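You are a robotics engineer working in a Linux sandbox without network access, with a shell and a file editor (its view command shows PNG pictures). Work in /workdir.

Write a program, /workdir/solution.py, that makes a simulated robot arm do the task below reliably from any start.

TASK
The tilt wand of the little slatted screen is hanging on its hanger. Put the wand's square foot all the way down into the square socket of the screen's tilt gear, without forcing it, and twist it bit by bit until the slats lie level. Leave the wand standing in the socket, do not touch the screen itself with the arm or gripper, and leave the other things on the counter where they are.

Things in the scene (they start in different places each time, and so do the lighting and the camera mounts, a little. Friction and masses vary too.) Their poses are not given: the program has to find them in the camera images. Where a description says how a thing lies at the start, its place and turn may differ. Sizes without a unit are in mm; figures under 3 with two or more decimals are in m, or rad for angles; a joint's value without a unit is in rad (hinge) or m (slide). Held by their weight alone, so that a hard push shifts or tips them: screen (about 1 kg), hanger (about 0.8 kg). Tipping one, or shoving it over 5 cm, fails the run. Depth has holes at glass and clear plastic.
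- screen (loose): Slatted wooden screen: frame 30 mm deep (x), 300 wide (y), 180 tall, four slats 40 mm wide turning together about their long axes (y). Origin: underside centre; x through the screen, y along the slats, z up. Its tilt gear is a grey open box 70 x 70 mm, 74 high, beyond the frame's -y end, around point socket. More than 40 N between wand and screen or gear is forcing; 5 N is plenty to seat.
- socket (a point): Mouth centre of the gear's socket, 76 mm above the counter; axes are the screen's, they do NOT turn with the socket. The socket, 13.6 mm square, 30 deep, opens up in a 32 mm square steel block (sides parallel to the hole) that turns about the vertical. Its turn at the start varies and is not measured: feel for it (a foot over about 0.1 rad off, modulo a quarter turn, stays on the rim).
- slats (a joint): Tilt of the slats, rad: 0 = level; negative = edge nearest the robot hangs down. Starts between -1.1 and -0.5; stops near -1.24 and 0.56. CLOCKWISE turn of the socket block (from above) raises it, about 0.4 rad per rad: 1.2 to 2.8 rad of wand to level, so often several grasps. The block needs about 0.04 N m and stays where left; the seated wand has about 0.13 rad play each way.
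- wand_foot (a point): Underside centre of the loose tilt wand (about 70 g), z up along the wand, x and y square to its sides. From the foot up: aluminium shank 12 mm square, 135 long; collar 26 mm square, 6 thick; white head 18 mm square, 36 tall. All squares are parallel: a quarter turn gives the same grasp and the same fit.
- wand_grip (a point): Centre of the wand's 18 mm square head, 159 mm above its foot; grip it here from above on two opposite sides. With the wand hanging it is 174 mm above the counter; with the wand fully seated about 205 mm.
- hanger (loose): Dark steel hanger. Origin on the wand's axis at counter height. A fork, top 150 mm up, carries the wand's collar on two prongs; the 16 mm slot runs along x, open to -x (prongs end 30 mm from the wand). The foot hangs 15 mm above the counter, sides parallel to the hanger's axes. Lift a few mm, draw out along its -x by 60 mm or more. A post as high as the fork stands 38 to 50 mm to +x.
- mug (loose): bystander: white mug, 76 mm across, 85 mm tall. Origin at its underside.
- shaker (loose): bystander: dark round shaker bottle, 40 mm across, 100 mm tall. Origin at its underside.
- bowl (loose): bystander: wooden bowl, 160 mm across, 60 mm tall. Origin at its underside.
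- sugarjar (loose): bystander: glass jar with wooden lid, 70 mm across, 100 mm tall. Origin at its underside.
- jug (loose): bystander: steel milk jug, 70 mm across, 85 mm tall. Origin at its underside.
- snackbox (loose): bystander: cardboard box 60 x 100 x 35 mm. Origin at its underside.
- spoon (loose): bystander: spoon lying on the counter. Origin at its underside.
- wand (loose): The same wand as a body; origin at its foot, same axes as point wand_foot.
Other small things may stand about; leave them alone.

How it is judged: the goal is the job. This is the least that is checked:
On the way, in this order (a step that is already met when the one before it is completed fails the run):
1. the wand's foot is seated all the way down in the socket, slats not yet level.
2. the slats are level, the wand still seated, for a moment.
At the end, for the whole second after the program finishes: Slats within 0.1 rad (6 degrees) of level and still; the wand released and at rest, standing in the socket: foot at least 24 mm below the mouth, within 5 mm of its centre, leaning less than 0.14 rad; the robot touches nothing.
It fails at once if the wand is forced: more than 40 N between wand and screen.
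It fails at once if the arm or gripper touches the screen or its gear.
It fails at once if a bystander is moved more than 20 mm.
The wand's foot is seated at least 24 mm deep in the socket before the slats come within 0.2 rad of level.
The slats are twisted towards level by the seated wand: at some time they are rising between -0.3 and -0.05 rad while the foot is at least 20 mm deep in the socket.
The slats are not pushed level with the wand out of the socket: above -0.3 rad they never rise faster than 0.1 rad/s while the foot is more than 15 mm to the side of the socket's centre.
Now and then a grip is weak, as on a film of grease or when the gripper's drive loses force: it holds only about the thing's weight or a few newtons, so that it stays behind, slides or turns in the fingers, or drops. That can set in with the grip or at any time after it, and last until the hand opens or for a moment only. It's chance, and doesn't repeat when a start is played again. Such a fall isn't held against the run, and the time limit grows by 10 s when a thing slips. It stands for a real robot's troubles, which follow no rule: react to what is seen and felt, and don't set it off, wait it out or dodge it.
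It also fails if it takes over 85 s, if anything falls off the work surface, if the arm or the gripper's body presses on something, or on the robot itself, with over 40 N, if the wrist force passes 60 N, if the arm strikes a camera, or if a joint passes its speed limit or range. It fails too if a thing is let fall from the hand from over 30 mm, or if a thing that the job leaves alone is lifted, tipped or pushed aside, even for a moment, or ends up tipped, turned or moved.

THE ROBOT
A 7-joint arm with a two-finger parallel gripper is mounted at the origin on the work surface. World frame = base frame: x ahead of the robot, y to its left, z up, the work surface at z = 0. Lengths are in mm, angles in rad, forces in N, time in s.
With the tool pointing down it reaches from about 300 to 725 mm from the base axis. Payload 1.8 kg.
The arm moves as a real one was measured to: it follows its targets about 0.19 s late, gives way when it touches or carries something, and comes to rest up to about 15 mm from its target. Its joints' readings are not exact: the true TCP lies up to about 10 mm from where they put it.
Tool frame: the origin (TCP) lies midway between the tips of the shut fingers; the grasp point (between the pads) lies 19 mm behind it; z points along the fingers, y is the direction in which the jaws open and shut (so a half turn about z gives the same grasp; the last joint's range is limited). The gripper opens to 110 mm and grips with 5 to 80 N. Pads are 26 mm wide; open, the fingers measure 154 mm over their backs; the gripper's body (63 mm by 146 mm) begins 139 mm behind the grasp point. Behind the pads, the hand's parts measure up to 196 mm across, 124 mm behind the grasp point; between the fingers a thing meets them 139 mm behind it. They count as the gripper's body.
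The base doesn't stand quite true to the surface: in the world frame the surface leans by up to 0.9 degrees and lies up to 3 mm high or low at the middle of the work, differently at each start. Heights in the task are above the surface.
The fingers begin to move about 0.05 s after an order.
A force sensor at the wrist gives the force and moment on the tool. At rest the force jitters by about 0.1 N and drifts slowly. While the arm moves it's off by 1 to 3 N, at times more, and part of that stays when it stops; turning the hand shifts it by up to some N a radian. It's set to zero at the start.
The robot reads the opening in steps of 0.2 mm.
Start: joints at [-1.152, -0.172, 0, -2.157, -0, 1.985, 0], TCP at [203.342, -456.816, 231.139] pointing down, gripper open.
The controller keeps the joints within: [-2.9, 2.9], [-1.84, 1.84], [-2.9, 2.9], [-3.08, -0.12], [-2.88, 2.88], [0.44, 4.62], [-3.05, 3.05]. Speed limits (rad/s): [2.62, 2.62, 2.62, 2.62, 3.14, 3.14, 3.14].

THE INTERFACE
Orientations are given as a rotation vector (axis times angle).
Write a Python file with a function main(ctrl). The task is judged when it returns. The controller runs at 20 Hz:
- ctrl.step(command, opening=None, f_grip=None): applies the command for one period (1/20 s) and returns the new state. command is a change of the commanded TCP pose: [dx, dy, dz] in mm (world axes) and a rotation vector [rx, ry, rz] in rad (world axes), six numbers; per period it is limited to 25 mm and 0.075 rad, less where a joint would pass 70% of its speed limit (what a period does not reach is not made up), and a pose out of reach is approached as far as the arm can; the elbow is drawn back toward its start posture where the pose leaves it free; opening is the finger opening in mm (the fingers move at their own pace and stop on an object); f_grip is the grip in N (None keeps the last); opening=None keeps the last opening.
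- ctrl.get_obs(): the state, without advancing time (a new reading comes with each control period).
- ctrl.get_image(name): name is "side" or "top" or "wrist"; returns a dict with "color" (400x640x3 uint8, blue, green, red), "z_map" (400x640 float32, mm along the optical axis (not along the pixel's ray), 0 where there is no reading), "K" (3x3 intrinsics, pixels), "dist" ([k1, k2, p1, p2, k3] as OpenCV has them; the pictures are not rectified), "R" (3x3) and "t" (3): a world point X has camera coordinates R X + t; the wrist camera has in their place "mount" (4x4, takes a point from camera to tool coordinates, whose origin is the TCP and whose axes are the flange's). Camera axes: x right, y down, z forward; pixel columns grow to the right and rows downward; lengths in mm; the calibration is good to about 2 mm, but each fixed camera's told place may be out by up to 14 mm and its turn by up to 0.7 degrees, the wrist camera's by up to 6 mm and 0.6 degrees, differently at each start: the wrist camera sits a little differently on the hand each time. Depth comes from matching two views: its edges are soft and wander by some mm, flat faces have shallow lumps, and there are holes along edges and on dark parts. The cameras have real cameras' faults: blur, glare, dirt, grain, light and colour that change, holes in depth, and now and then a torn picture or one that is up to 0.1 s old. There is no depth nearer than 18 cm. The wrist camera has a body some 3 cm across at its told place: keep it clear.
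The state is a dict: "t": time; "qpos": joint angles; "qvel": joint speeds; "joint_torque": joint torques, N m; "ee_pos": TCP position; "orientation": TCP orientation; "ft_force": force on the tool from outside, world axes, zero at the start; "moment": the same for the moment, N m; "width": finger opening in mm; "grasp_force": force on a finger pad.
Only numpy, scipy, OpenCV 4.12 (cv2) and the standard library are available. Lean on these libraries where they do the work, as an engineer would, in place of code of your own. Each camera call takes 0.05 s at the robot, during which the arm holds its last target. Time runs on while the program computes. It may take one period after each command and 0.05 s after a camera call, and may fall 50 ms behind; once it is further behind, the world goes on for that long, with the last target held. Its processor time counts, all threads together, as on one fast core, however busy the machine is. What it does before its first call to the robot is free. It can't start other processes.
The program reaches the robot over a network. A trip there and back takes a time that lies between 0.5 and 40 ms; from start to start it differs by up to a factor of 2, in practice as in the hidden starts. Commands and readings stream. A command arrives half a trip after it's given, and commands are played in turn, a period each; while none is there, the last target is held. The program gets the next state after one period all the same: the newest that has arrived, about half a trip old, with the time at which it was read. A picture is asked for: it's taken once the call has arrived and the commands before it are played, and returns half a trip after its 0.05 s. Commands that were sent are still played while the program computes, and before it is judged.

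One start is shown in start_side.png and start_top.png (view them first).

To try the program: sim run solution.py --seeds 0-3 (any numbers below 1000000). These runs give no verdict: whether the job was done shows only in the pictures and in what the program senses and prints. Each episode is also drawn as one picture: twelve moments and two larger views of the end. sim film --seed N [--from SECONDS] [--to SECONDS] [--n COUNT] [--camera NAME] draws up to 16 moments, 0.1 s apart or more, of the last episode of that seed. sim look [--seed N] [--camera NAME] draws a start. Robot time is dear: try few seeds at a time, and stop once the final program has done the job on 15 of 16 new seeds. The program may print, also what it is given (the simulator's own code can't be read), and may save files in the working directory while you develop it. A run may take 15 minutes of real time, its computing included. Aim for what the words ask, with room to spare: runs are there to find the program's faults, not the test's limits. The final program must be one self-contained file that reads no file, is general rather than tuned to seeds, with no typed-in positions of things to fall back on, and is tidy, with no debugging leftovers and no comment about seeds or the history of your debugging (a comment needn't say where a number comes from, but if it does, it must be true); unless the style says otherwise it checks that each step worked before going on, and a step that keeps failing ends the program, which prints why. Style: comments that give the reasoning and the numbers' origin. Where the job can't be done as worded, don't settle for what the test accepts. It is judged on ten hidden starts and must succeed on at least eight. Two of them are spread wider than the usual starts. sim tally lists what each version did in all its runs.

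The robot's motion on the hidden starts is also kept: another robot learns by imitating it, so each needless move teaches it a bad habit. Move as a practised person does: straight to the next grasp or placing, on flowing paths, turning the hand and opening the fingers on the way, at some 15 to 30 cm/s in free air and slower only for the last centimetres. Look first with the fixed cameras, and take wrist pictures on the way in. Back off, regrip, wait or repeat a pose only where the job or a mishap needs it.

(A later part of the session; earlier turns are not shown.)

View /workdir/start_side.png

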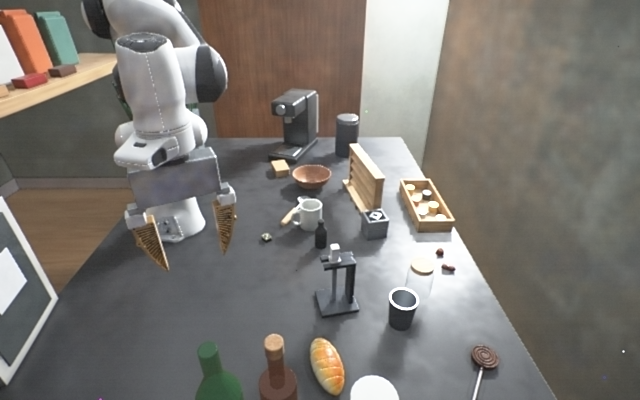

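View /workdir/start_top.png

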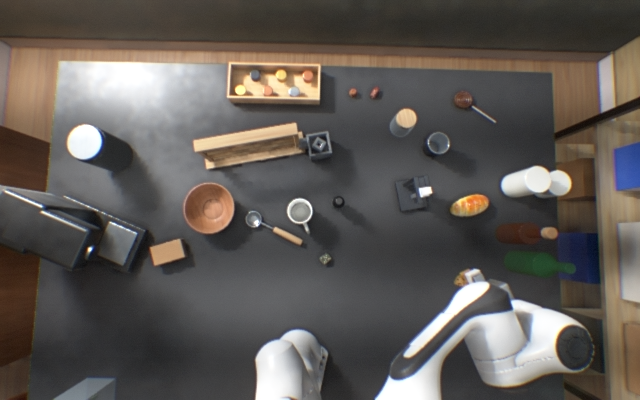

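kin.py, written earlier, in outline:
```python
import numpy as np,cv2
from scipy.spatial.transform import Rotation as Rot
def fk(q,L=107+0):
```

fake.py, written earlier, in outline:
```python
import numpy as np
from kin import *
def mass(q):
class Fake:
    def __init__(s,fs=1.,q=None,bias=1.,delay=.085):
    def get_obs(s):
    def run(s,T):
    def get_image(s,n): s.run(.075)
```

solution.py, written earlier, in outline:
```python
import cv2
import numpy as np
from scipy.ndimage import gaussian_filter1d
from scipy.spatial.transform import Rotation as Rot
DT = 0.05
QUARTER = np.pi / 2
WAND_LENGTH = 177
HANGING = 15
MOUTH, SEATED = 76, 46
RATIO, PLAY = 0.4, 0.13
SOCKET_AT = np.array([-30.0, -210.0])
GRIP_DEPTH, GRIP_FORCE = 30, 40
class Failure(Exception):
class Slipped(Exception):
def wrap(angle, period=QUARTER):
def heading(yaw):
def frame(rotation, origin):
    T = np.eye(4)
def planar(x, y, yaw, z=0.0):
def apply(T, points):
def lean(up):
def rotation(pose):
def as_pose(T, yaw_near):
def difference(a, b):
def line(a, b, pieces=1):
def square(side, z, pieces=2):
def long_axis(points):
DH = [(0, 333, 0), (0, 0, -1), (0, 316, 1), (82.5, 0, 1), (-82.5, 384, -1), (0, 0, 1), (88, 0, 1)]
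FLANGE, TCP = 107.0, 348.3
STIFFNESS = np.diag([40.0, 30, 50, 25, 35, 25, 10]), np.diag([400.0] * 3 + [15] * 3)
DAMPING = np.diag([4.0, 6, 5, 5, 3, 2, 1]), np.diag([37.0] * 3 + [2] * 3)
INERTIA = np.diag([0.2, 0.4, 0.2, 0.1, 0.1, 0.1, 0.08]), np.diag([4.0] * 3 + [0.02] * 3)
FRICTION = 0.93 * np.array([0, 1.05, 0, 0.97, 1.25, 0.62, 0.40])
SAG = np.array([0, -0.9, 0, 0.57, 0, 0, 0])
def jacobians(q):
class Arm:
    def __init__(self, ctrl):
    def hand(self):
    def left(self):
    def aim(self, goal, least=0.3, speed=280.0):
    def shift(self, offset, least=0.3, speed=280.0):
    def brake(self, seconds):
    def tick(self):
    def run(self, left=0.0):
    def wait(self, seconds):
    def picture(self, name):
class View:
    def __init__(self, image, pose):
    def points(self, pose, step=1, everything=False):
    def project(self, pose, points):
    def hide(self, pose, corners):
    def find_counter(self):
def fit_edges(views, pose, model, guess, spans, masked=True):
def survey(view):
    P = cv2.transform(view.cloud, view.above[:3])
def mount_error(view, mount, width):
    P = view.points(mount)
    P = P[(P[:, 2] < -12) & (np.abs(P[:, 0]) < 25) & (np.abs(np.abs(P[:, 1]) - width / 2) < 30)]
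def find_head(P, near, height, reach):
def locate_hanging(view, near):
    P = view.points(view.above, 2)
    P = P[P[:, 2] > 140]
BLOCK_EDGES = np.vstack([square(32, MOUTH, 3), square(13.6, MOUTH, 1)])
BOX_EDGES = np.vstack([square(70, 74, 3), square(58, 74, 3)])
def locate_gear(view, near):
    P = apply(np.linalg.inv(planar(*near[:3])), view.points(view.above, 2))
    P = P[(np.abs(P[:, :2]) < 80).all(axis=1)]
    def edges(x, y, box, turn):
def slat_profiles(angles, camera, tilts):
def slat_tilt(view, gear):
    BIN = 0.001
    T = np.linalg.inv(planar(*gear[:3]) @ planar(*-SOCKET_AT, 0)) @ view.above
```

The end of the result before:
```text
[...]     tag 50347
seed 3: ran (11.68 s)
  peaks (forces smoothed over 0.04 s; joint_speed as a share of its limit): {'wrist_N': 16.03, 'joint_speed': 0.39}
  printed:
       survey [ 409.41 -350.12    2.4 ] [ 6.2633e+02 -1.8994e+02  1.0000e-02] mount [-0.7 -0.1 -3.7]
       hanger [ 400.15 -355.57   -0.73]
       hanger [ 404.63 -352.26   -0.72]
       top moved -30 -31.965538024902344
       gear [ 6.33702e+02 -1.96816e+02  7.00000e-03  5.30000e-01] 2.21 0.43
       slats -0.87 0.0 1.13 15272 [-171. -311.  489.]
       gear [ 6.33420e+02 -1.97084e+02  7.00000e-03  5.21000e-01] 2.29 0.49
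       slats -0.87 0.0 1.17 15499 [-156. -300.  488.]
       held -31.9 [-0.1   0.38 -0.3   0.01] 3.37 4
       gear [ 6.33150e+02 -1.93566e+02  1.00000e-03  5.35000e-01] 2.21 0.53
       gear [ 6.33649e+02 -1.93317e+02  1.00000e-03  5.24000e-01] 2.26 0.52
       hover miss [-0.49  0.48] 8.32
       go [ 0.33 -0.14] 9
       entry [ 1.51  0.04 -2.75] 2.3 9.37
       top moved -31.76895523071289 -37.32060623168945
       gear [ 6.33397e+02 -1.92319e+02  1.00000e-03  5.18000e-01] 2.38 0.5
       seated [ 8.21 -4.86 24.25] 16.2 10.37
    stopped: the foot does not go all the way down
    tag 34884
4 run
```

```bash
cd /workdir; cat > tr.py <<'E'
import pickle,sys,numpy as np,cv2
from kin import plot
d=pickle.load(open(sys.argv[1],'rb'));a,b=(float(x) for x in sys.argv[2:4]) if len(sys.argv)>2 else (0,99)
S=[s for s in d['steps'] if a<s['t']<b];t=[s['t'] for s in S];g=lambda k:np.array([s[k] for s in S])
e=g('err');foot=e[:,:3]+np.cross(e[:,3:],[0,0,-147])
plot([('z ref, z',t,np.c_[g('ref')[:,2],g('ee_pos')[:,2]]),('foot err',t,foot.clip(-6,6)),('rot',t,e[:,3:].clip(-.03,.03)),('F',t,g('ft_force')),('M',t,g('moment')),('w,gf',t,np.c_[g('width'),g('grasp_force')].clip(0,60)),('u',t,g('u')[:,:3]),('slip 2,4,5,6',t,g('slip')[:,[1,3,4,5]]+[0,.05,.1,.15]),('qvel',t,g('qvel')[:,:6].clip(-.05,.05))],sys.argv[4] if len(sys.argv)>4 else 'b.png',H=170)
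print([round(f['obs']['t'],2) for f in d['ims']])
E
python3 tr.py data/d1_34884.pkl 6.5 11 a.png; python3 tr.py data/d1_09479.pkl 8 19 b.png
```

View /workdir/a.png

View /workdir/b.png

```text
[0.07, 0.17, 1.31, 2.0, 3.39, 4.09, 4.79, 5.18, 5.38, 7.62, 8.32, 10.37]
[0.07, 0.14, 2.27, 2.96, 4.34, 5.02, 5.99, 6.67, 6.86, 9.04, 9.72, 11.04, 13.22, 16.71, 18.44, 18.62, 21.14, 21.23]
```

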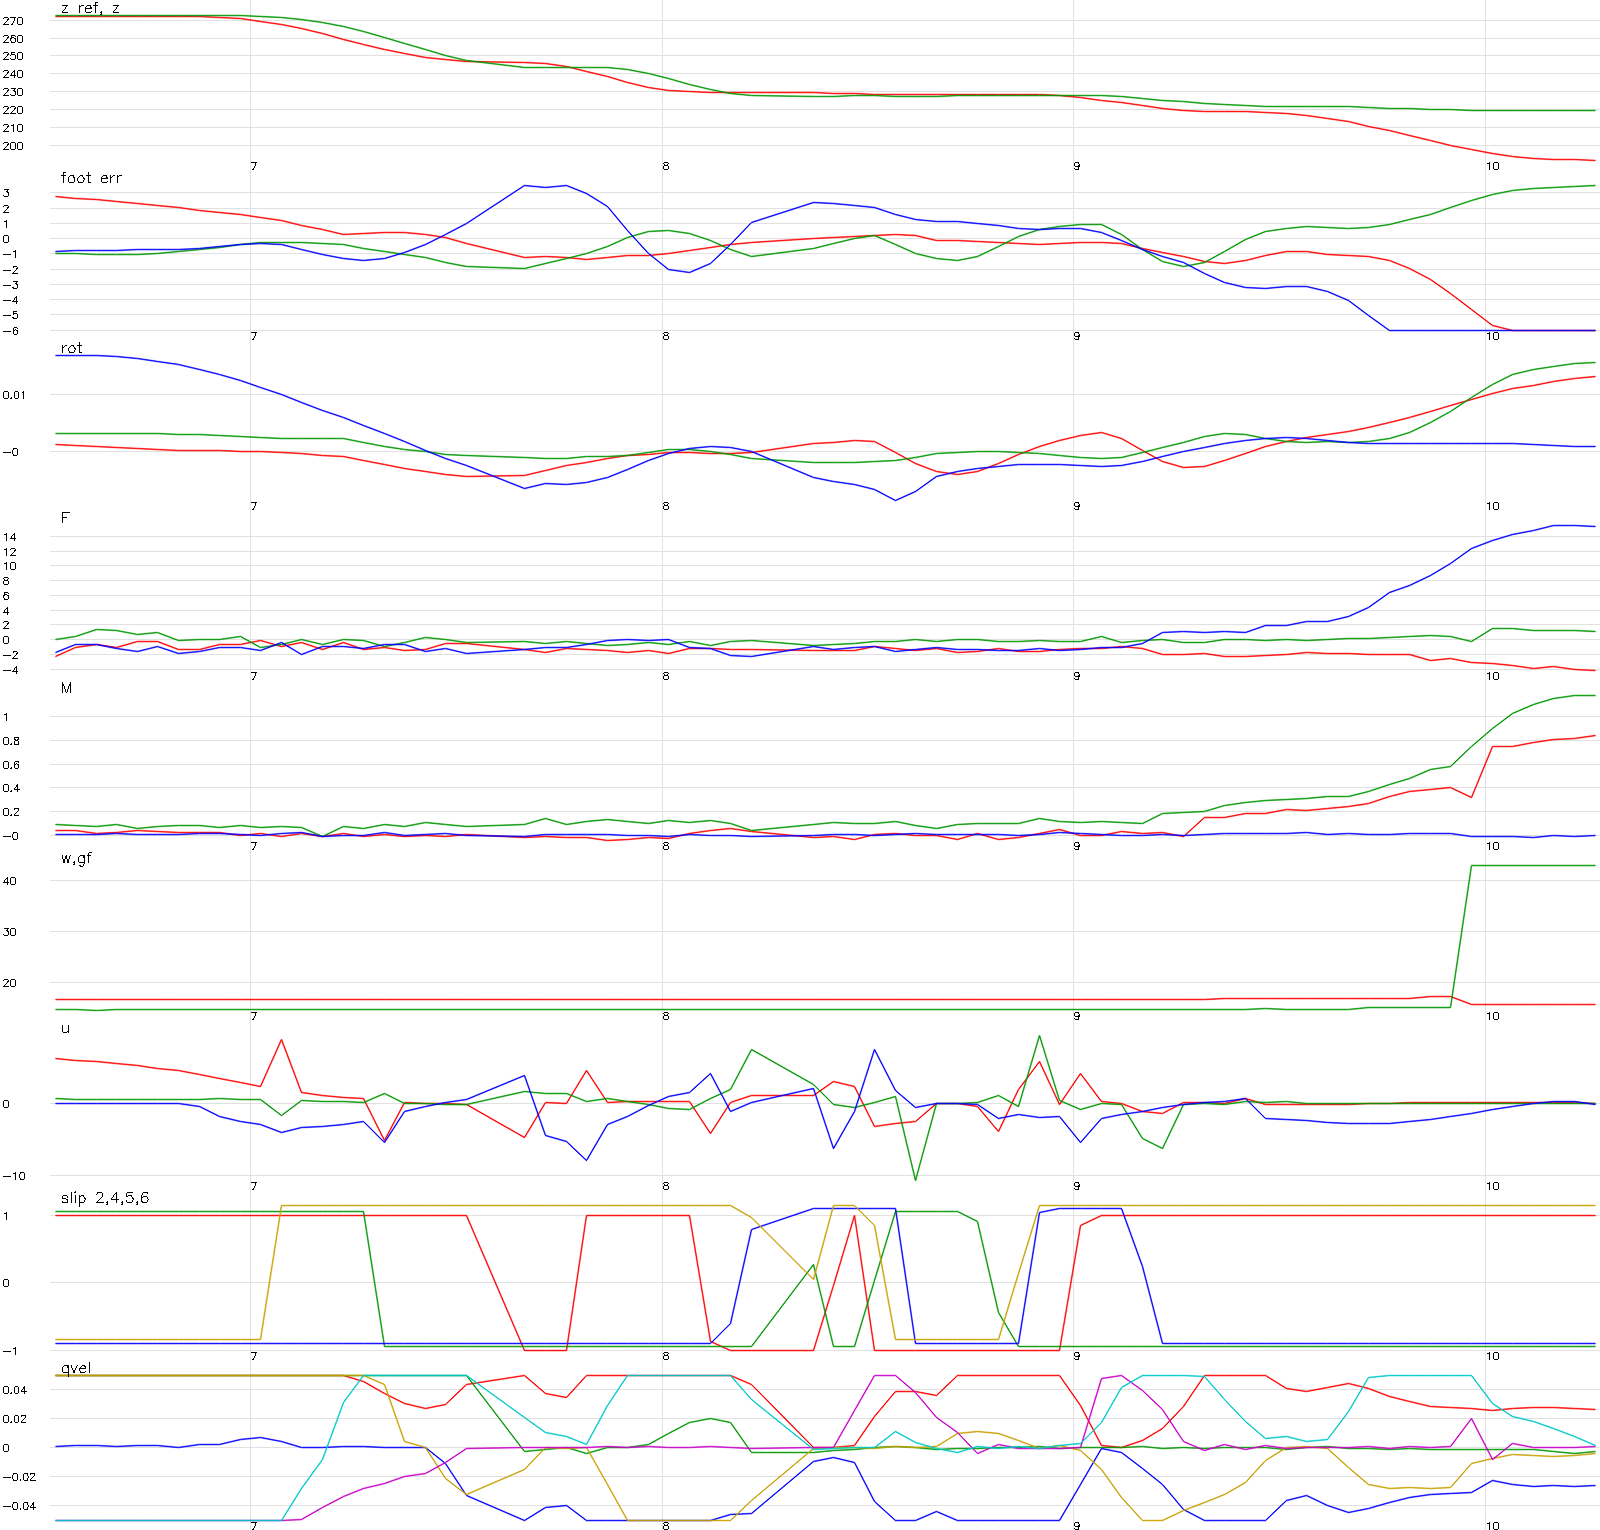

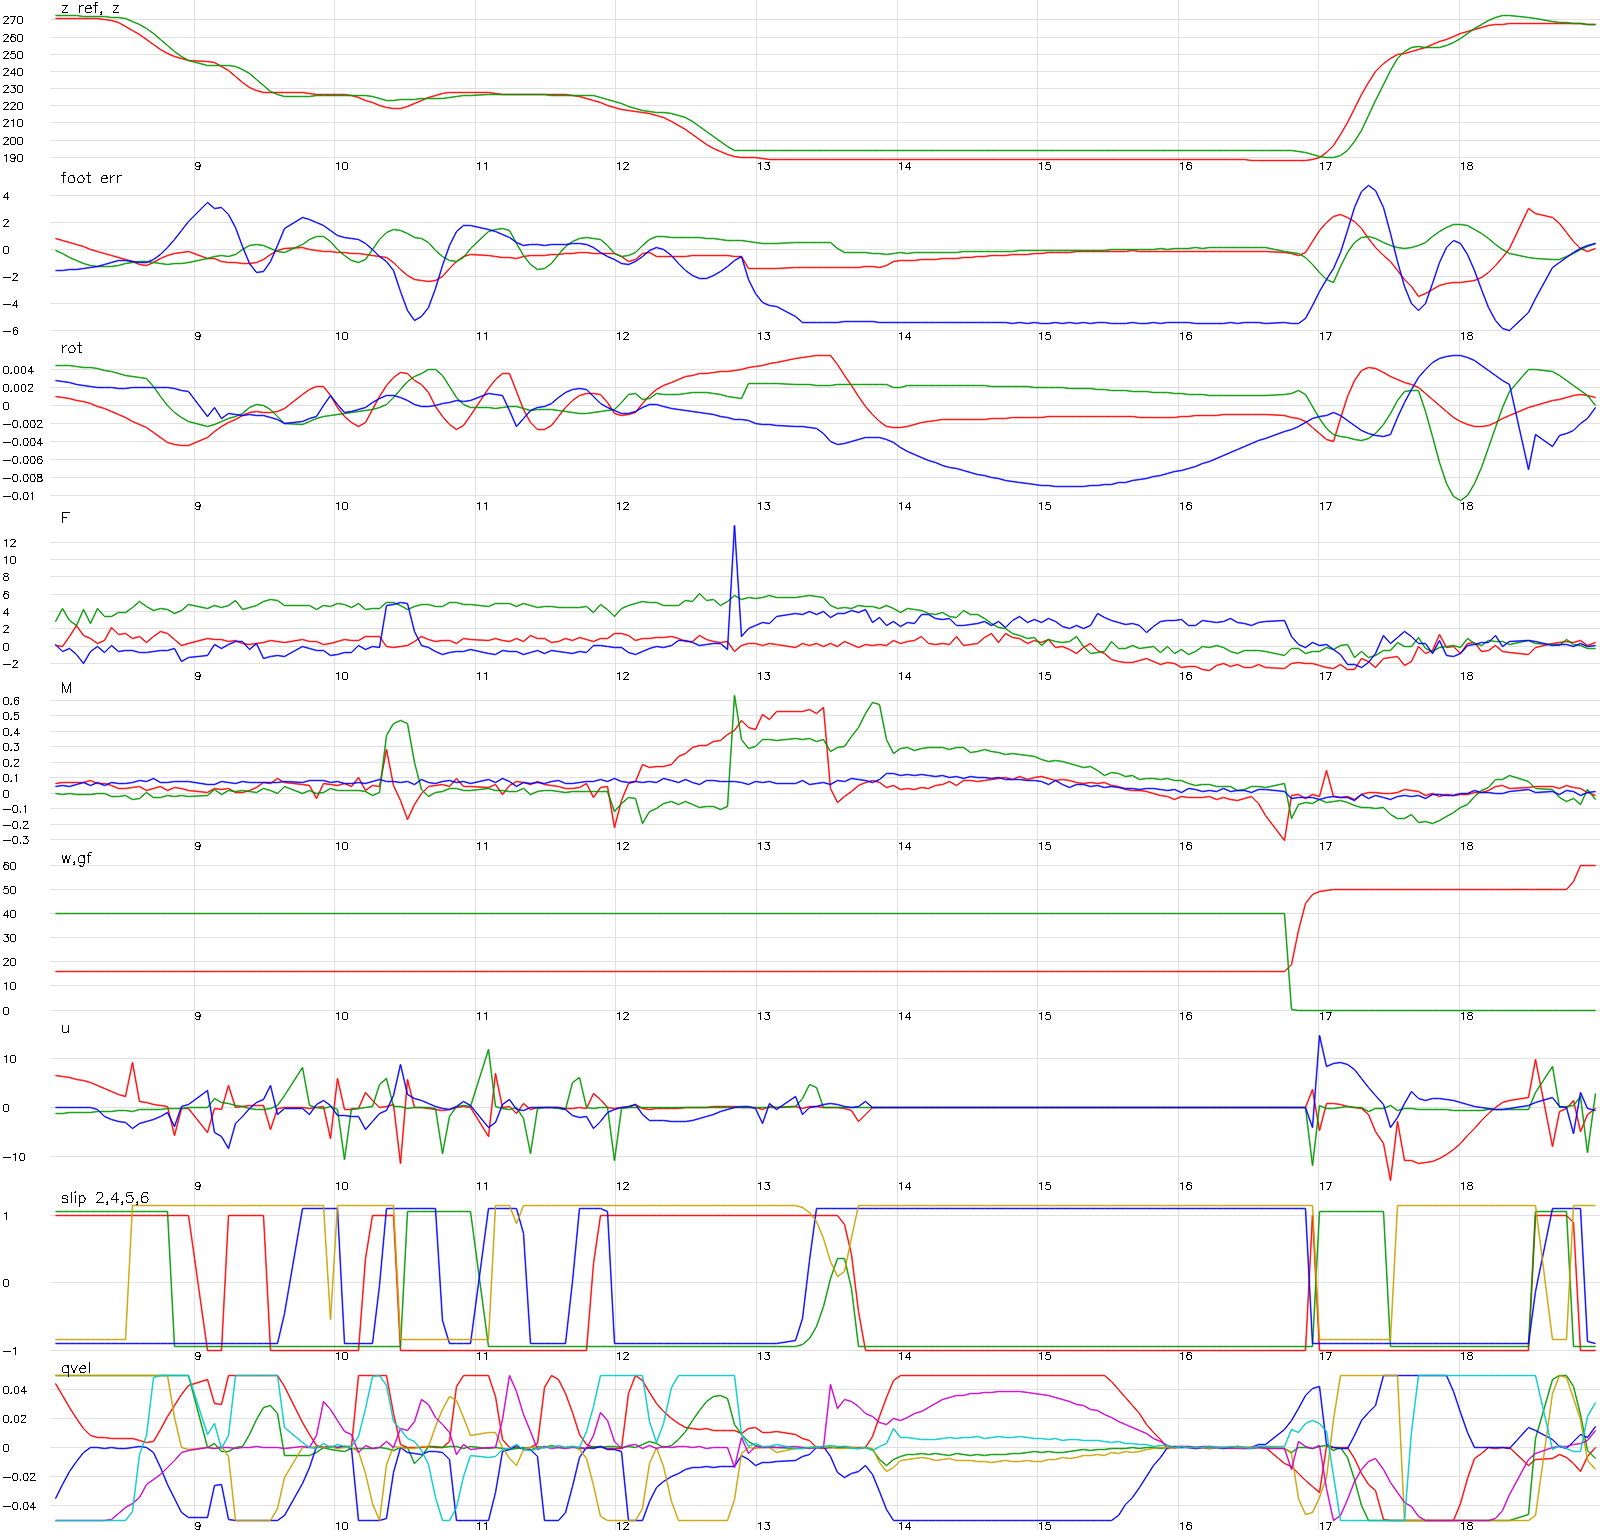

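```bash
cd /workdir; cat > tru.py <<'E'
import pickle,sys,glob,io,contextlib
import numpy as np, solution as S
from solution import *
np.set_printoptions(suppress=True,precision=3,linewidth=170)
def hand(o): return frame(Rot.from_rotvec(o['orientation']).as_matrix(),o['ee_pos'])
def load(fn):
    d=pickle.load(open(fn,'rb'));f=d['ims'][0];v=View(f,np.linalg.inv(frame(f['R'],f['t'])));v.find_counter();h,g=survey(v)[:2]
    f=[f for f in d['ims'] if f['name']=='wrist'][0];mount=frame(np.eye(3),-mount_error(View(f,f['mount']),f['mount'],f['obs']['width']))@f['mount']
    return d,mount,h,g
def view(f,mount):
    v=View(f,hand(f['obs'])@mount)
    for side in (-1, 1): v.hide(mount, [[x, side * (f['obs']["width"] / 2 + y), z] for x in (-16, 16) for y, z in ((-2, 3), (5, 3), (26, -60), (40, -120), (-2, -120))])
    v.find_counter();return v
def truth(fn):
    d,mount,h,g=load(fn);out=[]
    if d['ims'][-1]['obs']['width']<100: return
    for f in d['ims'][-2:]:
        v=view(f,mount)
        with contextlib.redirect_stdout(io.StringIO()): gear=locate_gear(v,g)
        if gear is None: print('no gear');continue
        T=np.linalg.inv(planar(*gear[:3])@planar(30,210,0))@v.above;P=v.points(T);P=P[(np.abs(P[:,1])<120)]
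        r=P[(np.abs(P[:,0])<9)&(np.abs(P[:,2]-180)<3)];A=[];b=[]
        for i in range(1,4):
            q=P[(P[:,0]>-14)&(P[:,0]<(-1 if i==3 else 3))&(np.abs(P[:,2]-38-37*i)<6)]
            A.append(np.c_[q[:,0],q[:,1],np.eye(3)[[i-1]*len(q)]]);b.append(q[:,2]-37*i)
        c=np.linalg.lstsq(np.vstack(A),np.concatenate(b),rcond=None)[0];out.append((round(-np.arctan(c[0]),3),c[2:],round(float(np.median(r[:,2])),2),T[:3,3].round()))
    return out
if __name__=='__main__':
    for fn in sorted(glob.glob(sys.argv[1])): print(fn,*(truth(fn) or []),sep='\n   ')
E
python3 tru.py 'data/d1_*'
cat > t3.py <<'E'
from fake import *
import fake,pickle,glob
np.set_printoptions(suppress=True,precision=2,linewidth=150)
m0=fake.mass
logs=[]
for fn in sorted(glob.glob('data/c3_*')): d=pickle.load(open(fn,'rb'));logs.append([s for s in d['steps'] if s['t']<14.5])
def sim(L,ms=1,arm=0,delay=.085,f={},b={}):
    fake.mass=lambda q:m0(q)*ms+np.diag([arm]*4+[0]*3);F=Fake(delay=delay);F.b=np.array([0,.9,0,-.57,0,0,0]);tp=L[0]['t']-.05;O=[]
    for k,v in f.items():F.f[k]=v
    for k,v in b.items():F.b[k]=v
    for l in L:
        if l['t']-tp>.06:F.run(l['t']-tp-.05)
        tp=l['t'];o=F.step(l['u']);O.append(np.r_[o['ee_pos']-l['ee_pos'],(Rot.from_rotvec(o['orientation'])*Rot.from_rotvec(l['orientation']).inv()).as_rotvec()*1000])
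    return np.array(O)
def ev(k): return np.sqrt((np.vstack([sim(L,**k) for L in logs])**2).mean(0))
if __name__=='__main__':
    from multiprocessing import Pool
    Vs=[{},dict(delay=.1),dict(delay=.11),dict(delay=.07),dict(ms=1.2),dict(ms=.8),dict(arm=.3),dict(delay=.1,ms=1.15),dict(delay=.1,ms=.85)]+[dict(delay=.1,f={j:v}) for j,v in((0,.7),(0,.4),(1,1.2),(1,.9),(2,.55),(3,1.1),(3,.85),(4,1.3),(4,1.1),(5,.55))]+[dict(delay=.1,b={j:v}) for j,v in((1,1.2),(1,.6),(3,-.3),(3,-.8),(0,.15))]
    for v,r in zip(Vs,Pool(4).map(ev,Vs)):print(r,v)
E
OMP_NUM_THREADS=1 python3 t3.py
```

```text
data/d1_09479.pkl
   (np.float64(-0.069), array([38.568, 38.249, 39.299]), 180.11, array([-231.,  -48.,  419.]))
   (np.float64(-0.065), array([38.649, 38.288, 39.206]), 180.22, array([-231.,  -49.,  419.]))
data/d1_34884.pkl
data/d1_37867.pkl
   (np.float64(-0.106), array([38.665, 38.407, 39.218]), 180.01, array([-232.,  -46.,  417.]))
   (np.float64(-0.113), array([38.58 , 38.492, 39.134]), 180.04, array([-232.,  -44.,  417.]))
data/d1_50347.pkl
   (np.float64(-0.101), array([38.861, 38.532, 39.565]), 180.41, array([-230.,  -44.,  420.]))
   (np.float64(-0.105), array([38.872, 38.505, 39.584]), 180.35, array([-230.,  -44.,  419.]))
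[ 2.91  1.83  1.97  1.83  3.26 12.86] {}
[1.86 1.11 1.59 1.79 3.22 7.33] {'delay': 0.1}
[1.43 0.9  1.43 1.78 3.2  5.38] {'delay': 0.11}
[ 4.12  2.7   2.42  1.92  3.32 19.15] {'delay': 0.07}
[ 2.83  1.8   1.87  1.84  3.29 12.99] {'ms': 1.2}
[ 3.05  1.95  2.18  1.93  3.26 12.82] {'ms': 0.8}
[ 2.83  1.81  1.98  1.8   3.42 12.86] {'arm': 0.3}
[1.85 1.09 1.56 1.81 3.25 7.64] {'delay': 0.1, 'ms': 1.15}
[1.92 1.21 1.72 1.83 3.21 7.1 ] {'delay': 0.1, 'ms': 0.85}
[1.85 1.01 1.59 1.82 3.23 7.33] {'delay': 0.1, 'f': {0: 0.7}}
[1.88 1.24 1.59 1.8  3.21 7.32] {'delay': 0.1, 'f': {0: 0.4}}
[1.67 1.06 1.52 1.71 3.15 7.33] {'delay': 0.1, 'f': {1: 1.2}}
[2.06 1.18 1.73 1.91 3.3  7.33] {'delay': 0.1, 'f': {1: 0.9}}
[1.89 1.08 1.6  1.87 3.22 7.34] {'delay': 0.1, 'f': {2: 0.55}}
[1.69 1.08 1.64 1.7  3.23 7.33] {'delay': 0.1, 'f': {3: 1.1}}
[2.04 1.15 1.62 1.86 3.22 7.33] {'delay': 0.1, 'f': {3: 0.85}}
[1.91 1.01 1.59 2.44 3.09 7.29] {'delay': 0.1, 'f': {4: 1.3}}
[1.81 1.34 1.59 2.24 3.54 7.41] {'delay': 0.1, 'f': {4: 1.1}}
[1.88 1.2  1.61 2.03 3.4  7.34] {'delay': 0.1, 'f': {5: 0.55}}
[2.02 1.08 1.46 2.23 2.78 7.33] {'delay': 0.1, 'b': {1: 1.2}}
[1.91 1.2  1.92 1.52 3.72 7.33] {'delay': 0.1, 'b': {1: 0.6}}
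[2.03 1.09 1.94 1.95 3.2  7.31] {'delay': 0.1, 'b': {3: -0.3}}
[1.92 1.2  1.41 1.67 3.24 7.35] {'delay': 0.1, 'b': {3: -0.8}}
[1.87 1.21 1.59 1.81 3.2  7.38] {'delay': 0.1, 'b': {0: 0.15}}
```

```bash
cd /workdir; cat > tru2.py <<'E'
from tru import *
ims=[]
for fn in ('data/d1_09479.pkl','data/d1_37867.pkl','data/d1_50347.pkl'):
    d,mount,h,g=load(fn);v=view(d['ims'][-1],mount);gear=locate_gear(v,g);slat_tilt(v,gear)
    T=np.linalg.inv(planar(*gear[:3])@planar(30,210,0))@v.above;P=v.points(T);P=P[(np.abs(P[:,1])<120)];col=[]
    for i in(3,2,1,0):
        q=P[(np.abs(P[:,0]+5)<20)&(np.abs(P[:,2]-38-37*i)<5)];im=np.zeros((300,600),np.float32)
        np.add.at(im,(((43+37*i-q[:,2])*30).astype(int).clip(0,299),((q[:,0]+25)*15).astype(int).clip(0,599)),1)
        im=cv2.cvtColor(np.clip(cv2.GaussianBlur(im,(0,0),1.2)*900,0,255).astype(np.uint8),cv2.COLOR_GRAY2BGR);im[::30,::4]=im[::4,::75]=(0,130,0);im[150]=(0,0,255);col.append(im)
        print(i,np.array([np.median(q[np.abs(q[:,0]-x)<1,2])-37*i if (np.abs(q[:,0]-x)<1).any() else 0 for x in range(-18,4,2)]).round(2))
    ims.append(np.vstack(col))
cv2.imwrite('a.png',np.hstack(ims))
E
python3 tru2.py
```

View /workdir/a.png

```text
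   gear [646.495 -35.214  -0.082  -0.173] 2.33 0.33
   slats 0.02 0.0 1.35 32234 [-231.  -49.  419.]
3 [37.52 37.98 38.13 38.01 37.96 38.48 38.75 38.01  0.    0.    0.  ]
2 [37.15 37.69 37.78 37.8  37.73 37.63 37.69 37.58 37.53 37.74 38.33]
1 [37.13 37.8  38.22 37.93 38.   37.84 37.82 37.83 38.32 38.4   0.  ]
0 [36.92 38.01 38.2  37.97 37.99 37.96 38.07 38.99 39.75 39.38  0.  ]
   gear [618.394 -31.959   0.093   0.107] 2.41 0.37
   slats -0.02 -0.65 1.14 35522 [-232.  -44.  417.]
3 [36.8  37.38 37.42 37.36 37.41 37.69 38.37 38.64  0.    0.    0.  ]
2 [36.62 37.26 37.51 37.66 37.51 37.53 37.61 37.62 37.61 37.95 38.5 ]
1 [35.93 36.82 37.31 37.49 37.25 37.4  37.45 37.47 38.14 38.87 39.51]
0 [36.26 36.87 37.3  37.37 37.23 37.47 37.25 38.2  38.96  0.    0.  ]
   gear [ 607.515 -125.457   -0.18    -0.207] 2.49 0.38
   slats -0.01 0.0 1.28 34954 [-230.  -44.  419.]
3 [37.09 37.73 37.86 37.89 38.02 38.52 38.95 39.32  0.    0.    0.  ]
2 [36.77 37.41 37.63 37.61 37.6  37.57 37.63 37.62 37.56 38.19 38.49]
1 [36.72 37.64 37.73 37.83 37.7  37.86 37.79 37.82 38.48 39.01  0.  ]
0 [36.45 37.32 37.49 37.58 37.52 37.65 37.93 38.62 38.84  0.    0.  ]
```

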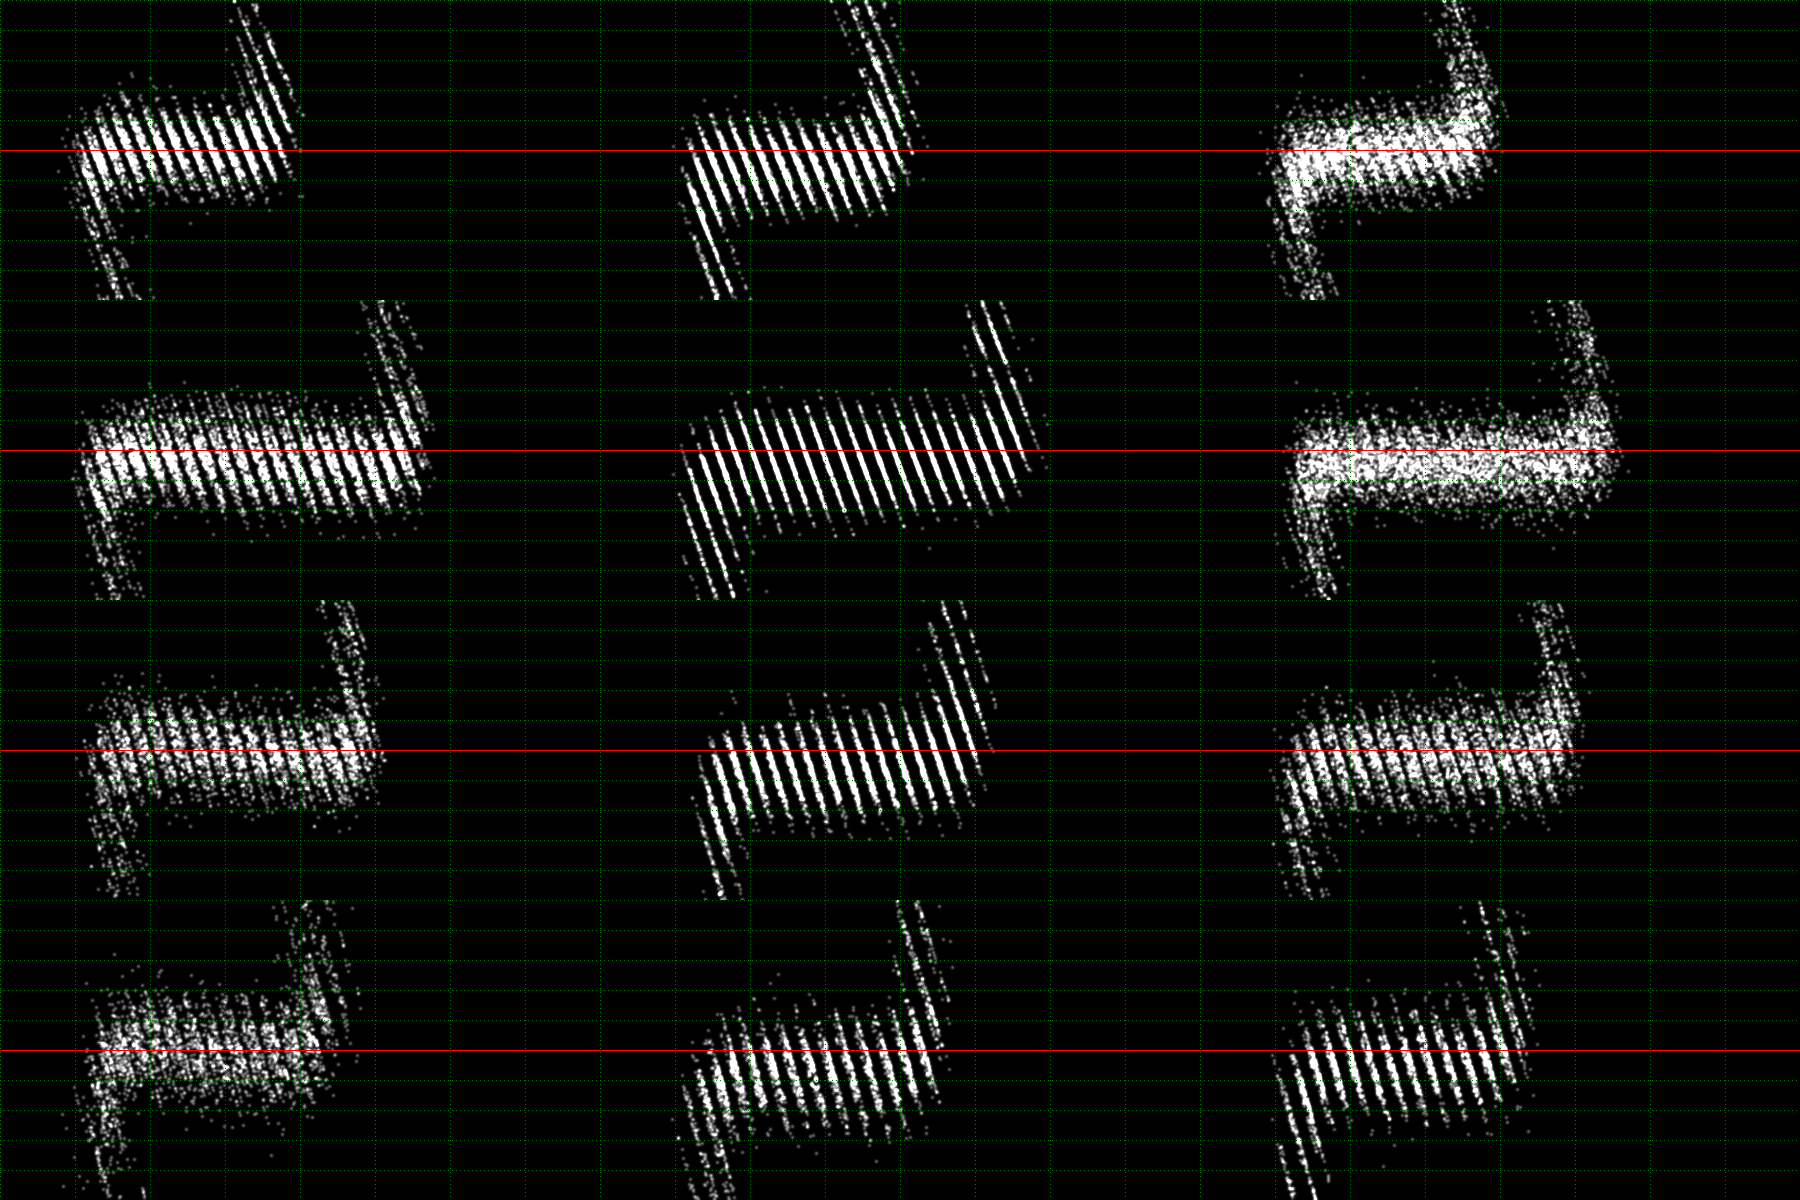

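```bash
cd /workdir; sed -i 's/35.7 + 37/35.55 + 37/' solution.py
python3 - <<'E'
s=open('tru.py').read()
s=s.replace("for i in range(1,4):","for i in (2,):").replace("(P[:,0]>-14)&(P[:,0]<(-1 if i==3 else 3))","(P[:,0]>-13)&(P[:,0]<-2)").replace("np.eye(3)[[i-1]*len(q)]","np.ones(len(q))").replace("<6)]","<3)]")
s=s.replace("out.append((round(-np.arctan(c[0]),3),c[2:],round(float(np.median(r[:,2])),2),T[:3,3].round()))","out.append(round(float(-np.arctan(c[0])),3))\n        with contextlib.redirect_stdout(io.StringIO()): out.append('model %.3f;'%(slat_tilt(v,gear) or 0))").replace(",sep='\\n   '","")
open('tru.py','w').write(s)
E
python3 tru.py 'data/d1_*'
cat > t4.py <<'E'
from fake import Fake,plot,mass
from solution import *
np.set_printoptions(suppress=True,precision=2,linewidth=150)
class A2(Arm):
    def tick(self):
        P=self.P
        self.strokes = [(d, done + DT, total) for d, done, total in self.strokes if done + DT < total - 1e-6]
        ref = self.goal.copy()
        for d, done, total in self.strokes:
            s = done / total
            ref -= d * (1 - s ** 3 * (10 - 15 * s + 6 * s * s))
        self.ref, self.rate = ref, (ref - self.ref) / DT
        wanted = ref[:3], rotation(ref)
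        q=self.obs["qpos"]
        J, J_flange = jacobians(q)
        K, D, M = (joint + J_flange.T @ tool @ J_flange for joint, tool in (STIFFNESS, DAMPING, INERTIA))
        inverse = np.linalg.pinv(J)
        speed = inverse @ difference(self.trail[-1], wanted) / DT
        self.error = difference((self.obs["ee_pos"], Rot.from_rotvec(self.obs["orientation"])), self.trail[0])
        error = inverse @ self.error * self.stiff
        drift=-P['null']*q[2]*(np.eye(7)-inverse@J)[2]
        eps=np.array([1,P['e2'],1,P['e2'],P['e5'],P['e6'],5e-4])
        self.slip = np.clip(self.slip + (P['T'] * (speed+drift) + error) / eps, -1, 1)
        self.trim = self.trim*(1-P['leak']) + P['ki'] * DT * K @ error * min(1, P['ec'] / (np.abs(error).max() + 1e-9))/(1+(np.abs(speed[:6]).max()/P['g'])**2)
        fr=np.array([0, 1.1*P['c2'], 0, 1.0*P['c2'], 1.22*P['c5'], 0.62*P['c6'], 0.38])
        torque = D @ speed + P['m']*M @ (speed - self.speed) / DT + fr * self.slip + SAG + self.trim + P['kp'] * K @ error
        lead = J @ np.linalg.solve(K, torque)
        step = difference(self.sent, (wanted[0] + lead[:3], Rot.from_rotvec(lead[3:]) * wanted[1]))
        step /= max(1, np.linalg.norm(step[:3]) / 24, np.linalg.norm(step[3:]) / 0.074,
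                    np.abs(inverse @ step).max() / 0.085)
        self.obs = self.ctrl.step(step)
        self.sent = self.sent[0] + step[:3], Rot.from_rotvec(step[3:]) * self.sent[1]
        self.trail, self.speed = self.trail[1:] + [wanted], speed
        e=self.error;self.log.append(np.r_[self.obs['t'],e[:3]+np.cross(e[3:],[0,0,-147]),self.slip[[1,3,4,5]],step[:3]])
def trial(P,seed,pl=False):
    rg=np.random.default_rng(seed);np.random.seed(seed);F=Fake(rg.uniform(.97,1.08),delay=rg.uniform(.1,.12));F.b=np.array([0,.9,0,-.57,0,0,0])*rg.uniform(.85,1.25);F.f[[1,3]]*=1.05
    a=A2(F);a.P=P;a.log=[];V=lambda p,y:np.r_[p,y,0,0]
    h=np.array([rg.uniform(420,590),rg.uniform(-400,-250),162]);y=rg.uniform(-1.6,-.3);g=np.array([rg.uniform(500,650),rg.uniform(-190,50),226]);y2=rg.uniform(-1.2,1.2)
    a.aim(V(h+[0,0,80],y),speed=330);a.run(.25);a.picture('');a.aim(V(h+[0,0,40],y),.7);a.run(.1);a.picture('');a.aim(V(h,y),.6);a.run();a.wait(.2);gr=np.hypot(*a.log[-1][1:3]);a.wait(.1)
    F.b+=jacobians(F.q)[1][2]*-.7
    a.shift([-75,0,0],.9);a.shift([0,0,110],1.1);a.run(.5);a.picture('');a.aim(V(g+[-130,-20,46],-1),1);a.run(.3);a.picture('');a.wait(.1);a.picture('');a.wait(.1)
    a.aim(V(g+[0,0,46],y2),1.1);a.run(.8);a.aim(V(g+[0,0,19],y2),.8);a.run(.1);a.picture('');g=g+np.r_[rg.normal(size=2)*2,0];a.aim(V(g+[0,0,1],y2),.5);a.run();a.wait(.1);a.picture('')
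    g=g+np.r_[rg.normal(size=2)*.4,0];a.aim(V(g,y2),.2);a.wait(.3);a.shift([0,0,-10],P['Td']);e=[]
    for i in range(20):
        a.tick()
        if a.obs['ee_pos'][2]<g[2]-3:break
    a.tick()
    L=np.array(a.log)
    if pl: plot([('foot',L[:,0],np.clip(L[:,1:4],-4,4)),('s',L[:,0],L[:,4:8]+[0,.05,.1,.15]),('u',L[:,0],L[:,8:])],'a.png',H=300)
    return gr,*np.sqrt((L[-3:,1:3]**2).mean(0)),np.abs(np.diff(L[:,8:],axis=0)).mean()
def ev(P):
    r=np.array([trial(P,i) for i in range(14)]);return np.r_[np.sqrt((r**2).mean(0)),r[:,1:3].max()]
B=dict(T=.4,e2=5e-4,e5=5e-4,e6=5e-4,ec=.002,ki=2,m=1,c2=.9,c5=.95,c6=.93,kp=.3,g=10,null=0,leak=0,Td=.6)
if __name__=='__main__':
    from multiprocessing import Pool
    N=dict(null=.74)
    Vs=[{},N]+[{**N,**v} for v in (dict(null=.4),dict(e5=.005),dict(e5=.015),dict(e5=.005,e6=.003,e2=.002),dict(c5=.8),dict(g=.05),dict(g=.05,e5=.005),dict(leak=.03),dict(ki=1),dict(ki=3.5,g=.05),dict(kp=0),dict(kp=.7),dict(m=1.3),dict(Td=1))]
    for v,r in zip(Vs,Pool(4).map(ev,[{**B,**v} for v in Vs])):print(r,v)
E
OMP_NUM_THREADS=1 python3 t4.py
```

```text
data/d1_09479.pkl 0.005 model 0.030; 0.026 model 0.030;
data/d1_34884.pkl
data/d1_37867.pkl 0.008 model 0.010; -0.006 model -0.010;
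data/d1_50347.pkl -0.003 model 0.010; 0.004 model -0.010;
[1.09 0.47 0.61 1.5  1.29] {}
[1.34 0.43 0.47 1.49 0.92] {'null': 0.74}
[1.3  0.41 0.49 1.49 0.92] {'null': 0.4}
[1.24 0.44 0.48 1.3  0.92] {'null': 0.74, 'e5': 0.005}
[1.27 0.44 0.49 1.25 0.9 ] {'null': 0.74, 'e5': 0.015}
[1.27 0.45 0.44 1.13 0.91] {'null': 0.74, 'e5': 0.005, 'e6': 0.003, 'e2': 0.002}
[1.71 0.58 0.9  1.37 1.48] {'null': 0.74, 'c5': 0.8}
[0.79 0.53 0.5  1.48 0.8 ] {'null': 0.74, 'g': 0.05}
[0.79 0.54 0.48 1.28 0.83] {'null': 0.74, 'g': 0.05, 'e5': 0.005}
[0.79 0.65 0.43 1.52 1.12] {'null': 0.74, 'leak': 0.03}
[1.2  0.58 0.59 1.5  1.19] {'null': 0.74, 'ki': 1}
[0.8  0.43 0.49 1.46 0.8 ] {'null': 0.74, 'ki': 3.5, 'g': 0.05}
[1.51 0.21 0.28 1.42 0.46] {'null': 0.74, 'kp': 0}
[1.9  1.   0.93 1.7  1.62] {'null': 0.74, 'kp': 0.7}
[1.35 0.47 0.48 1.49 0.95] {'null': 0.74, 'm': 1.3}
[1.34 0.45 0.48 1.46 0.78] {'null': 0.74, 'Td': 1}
```

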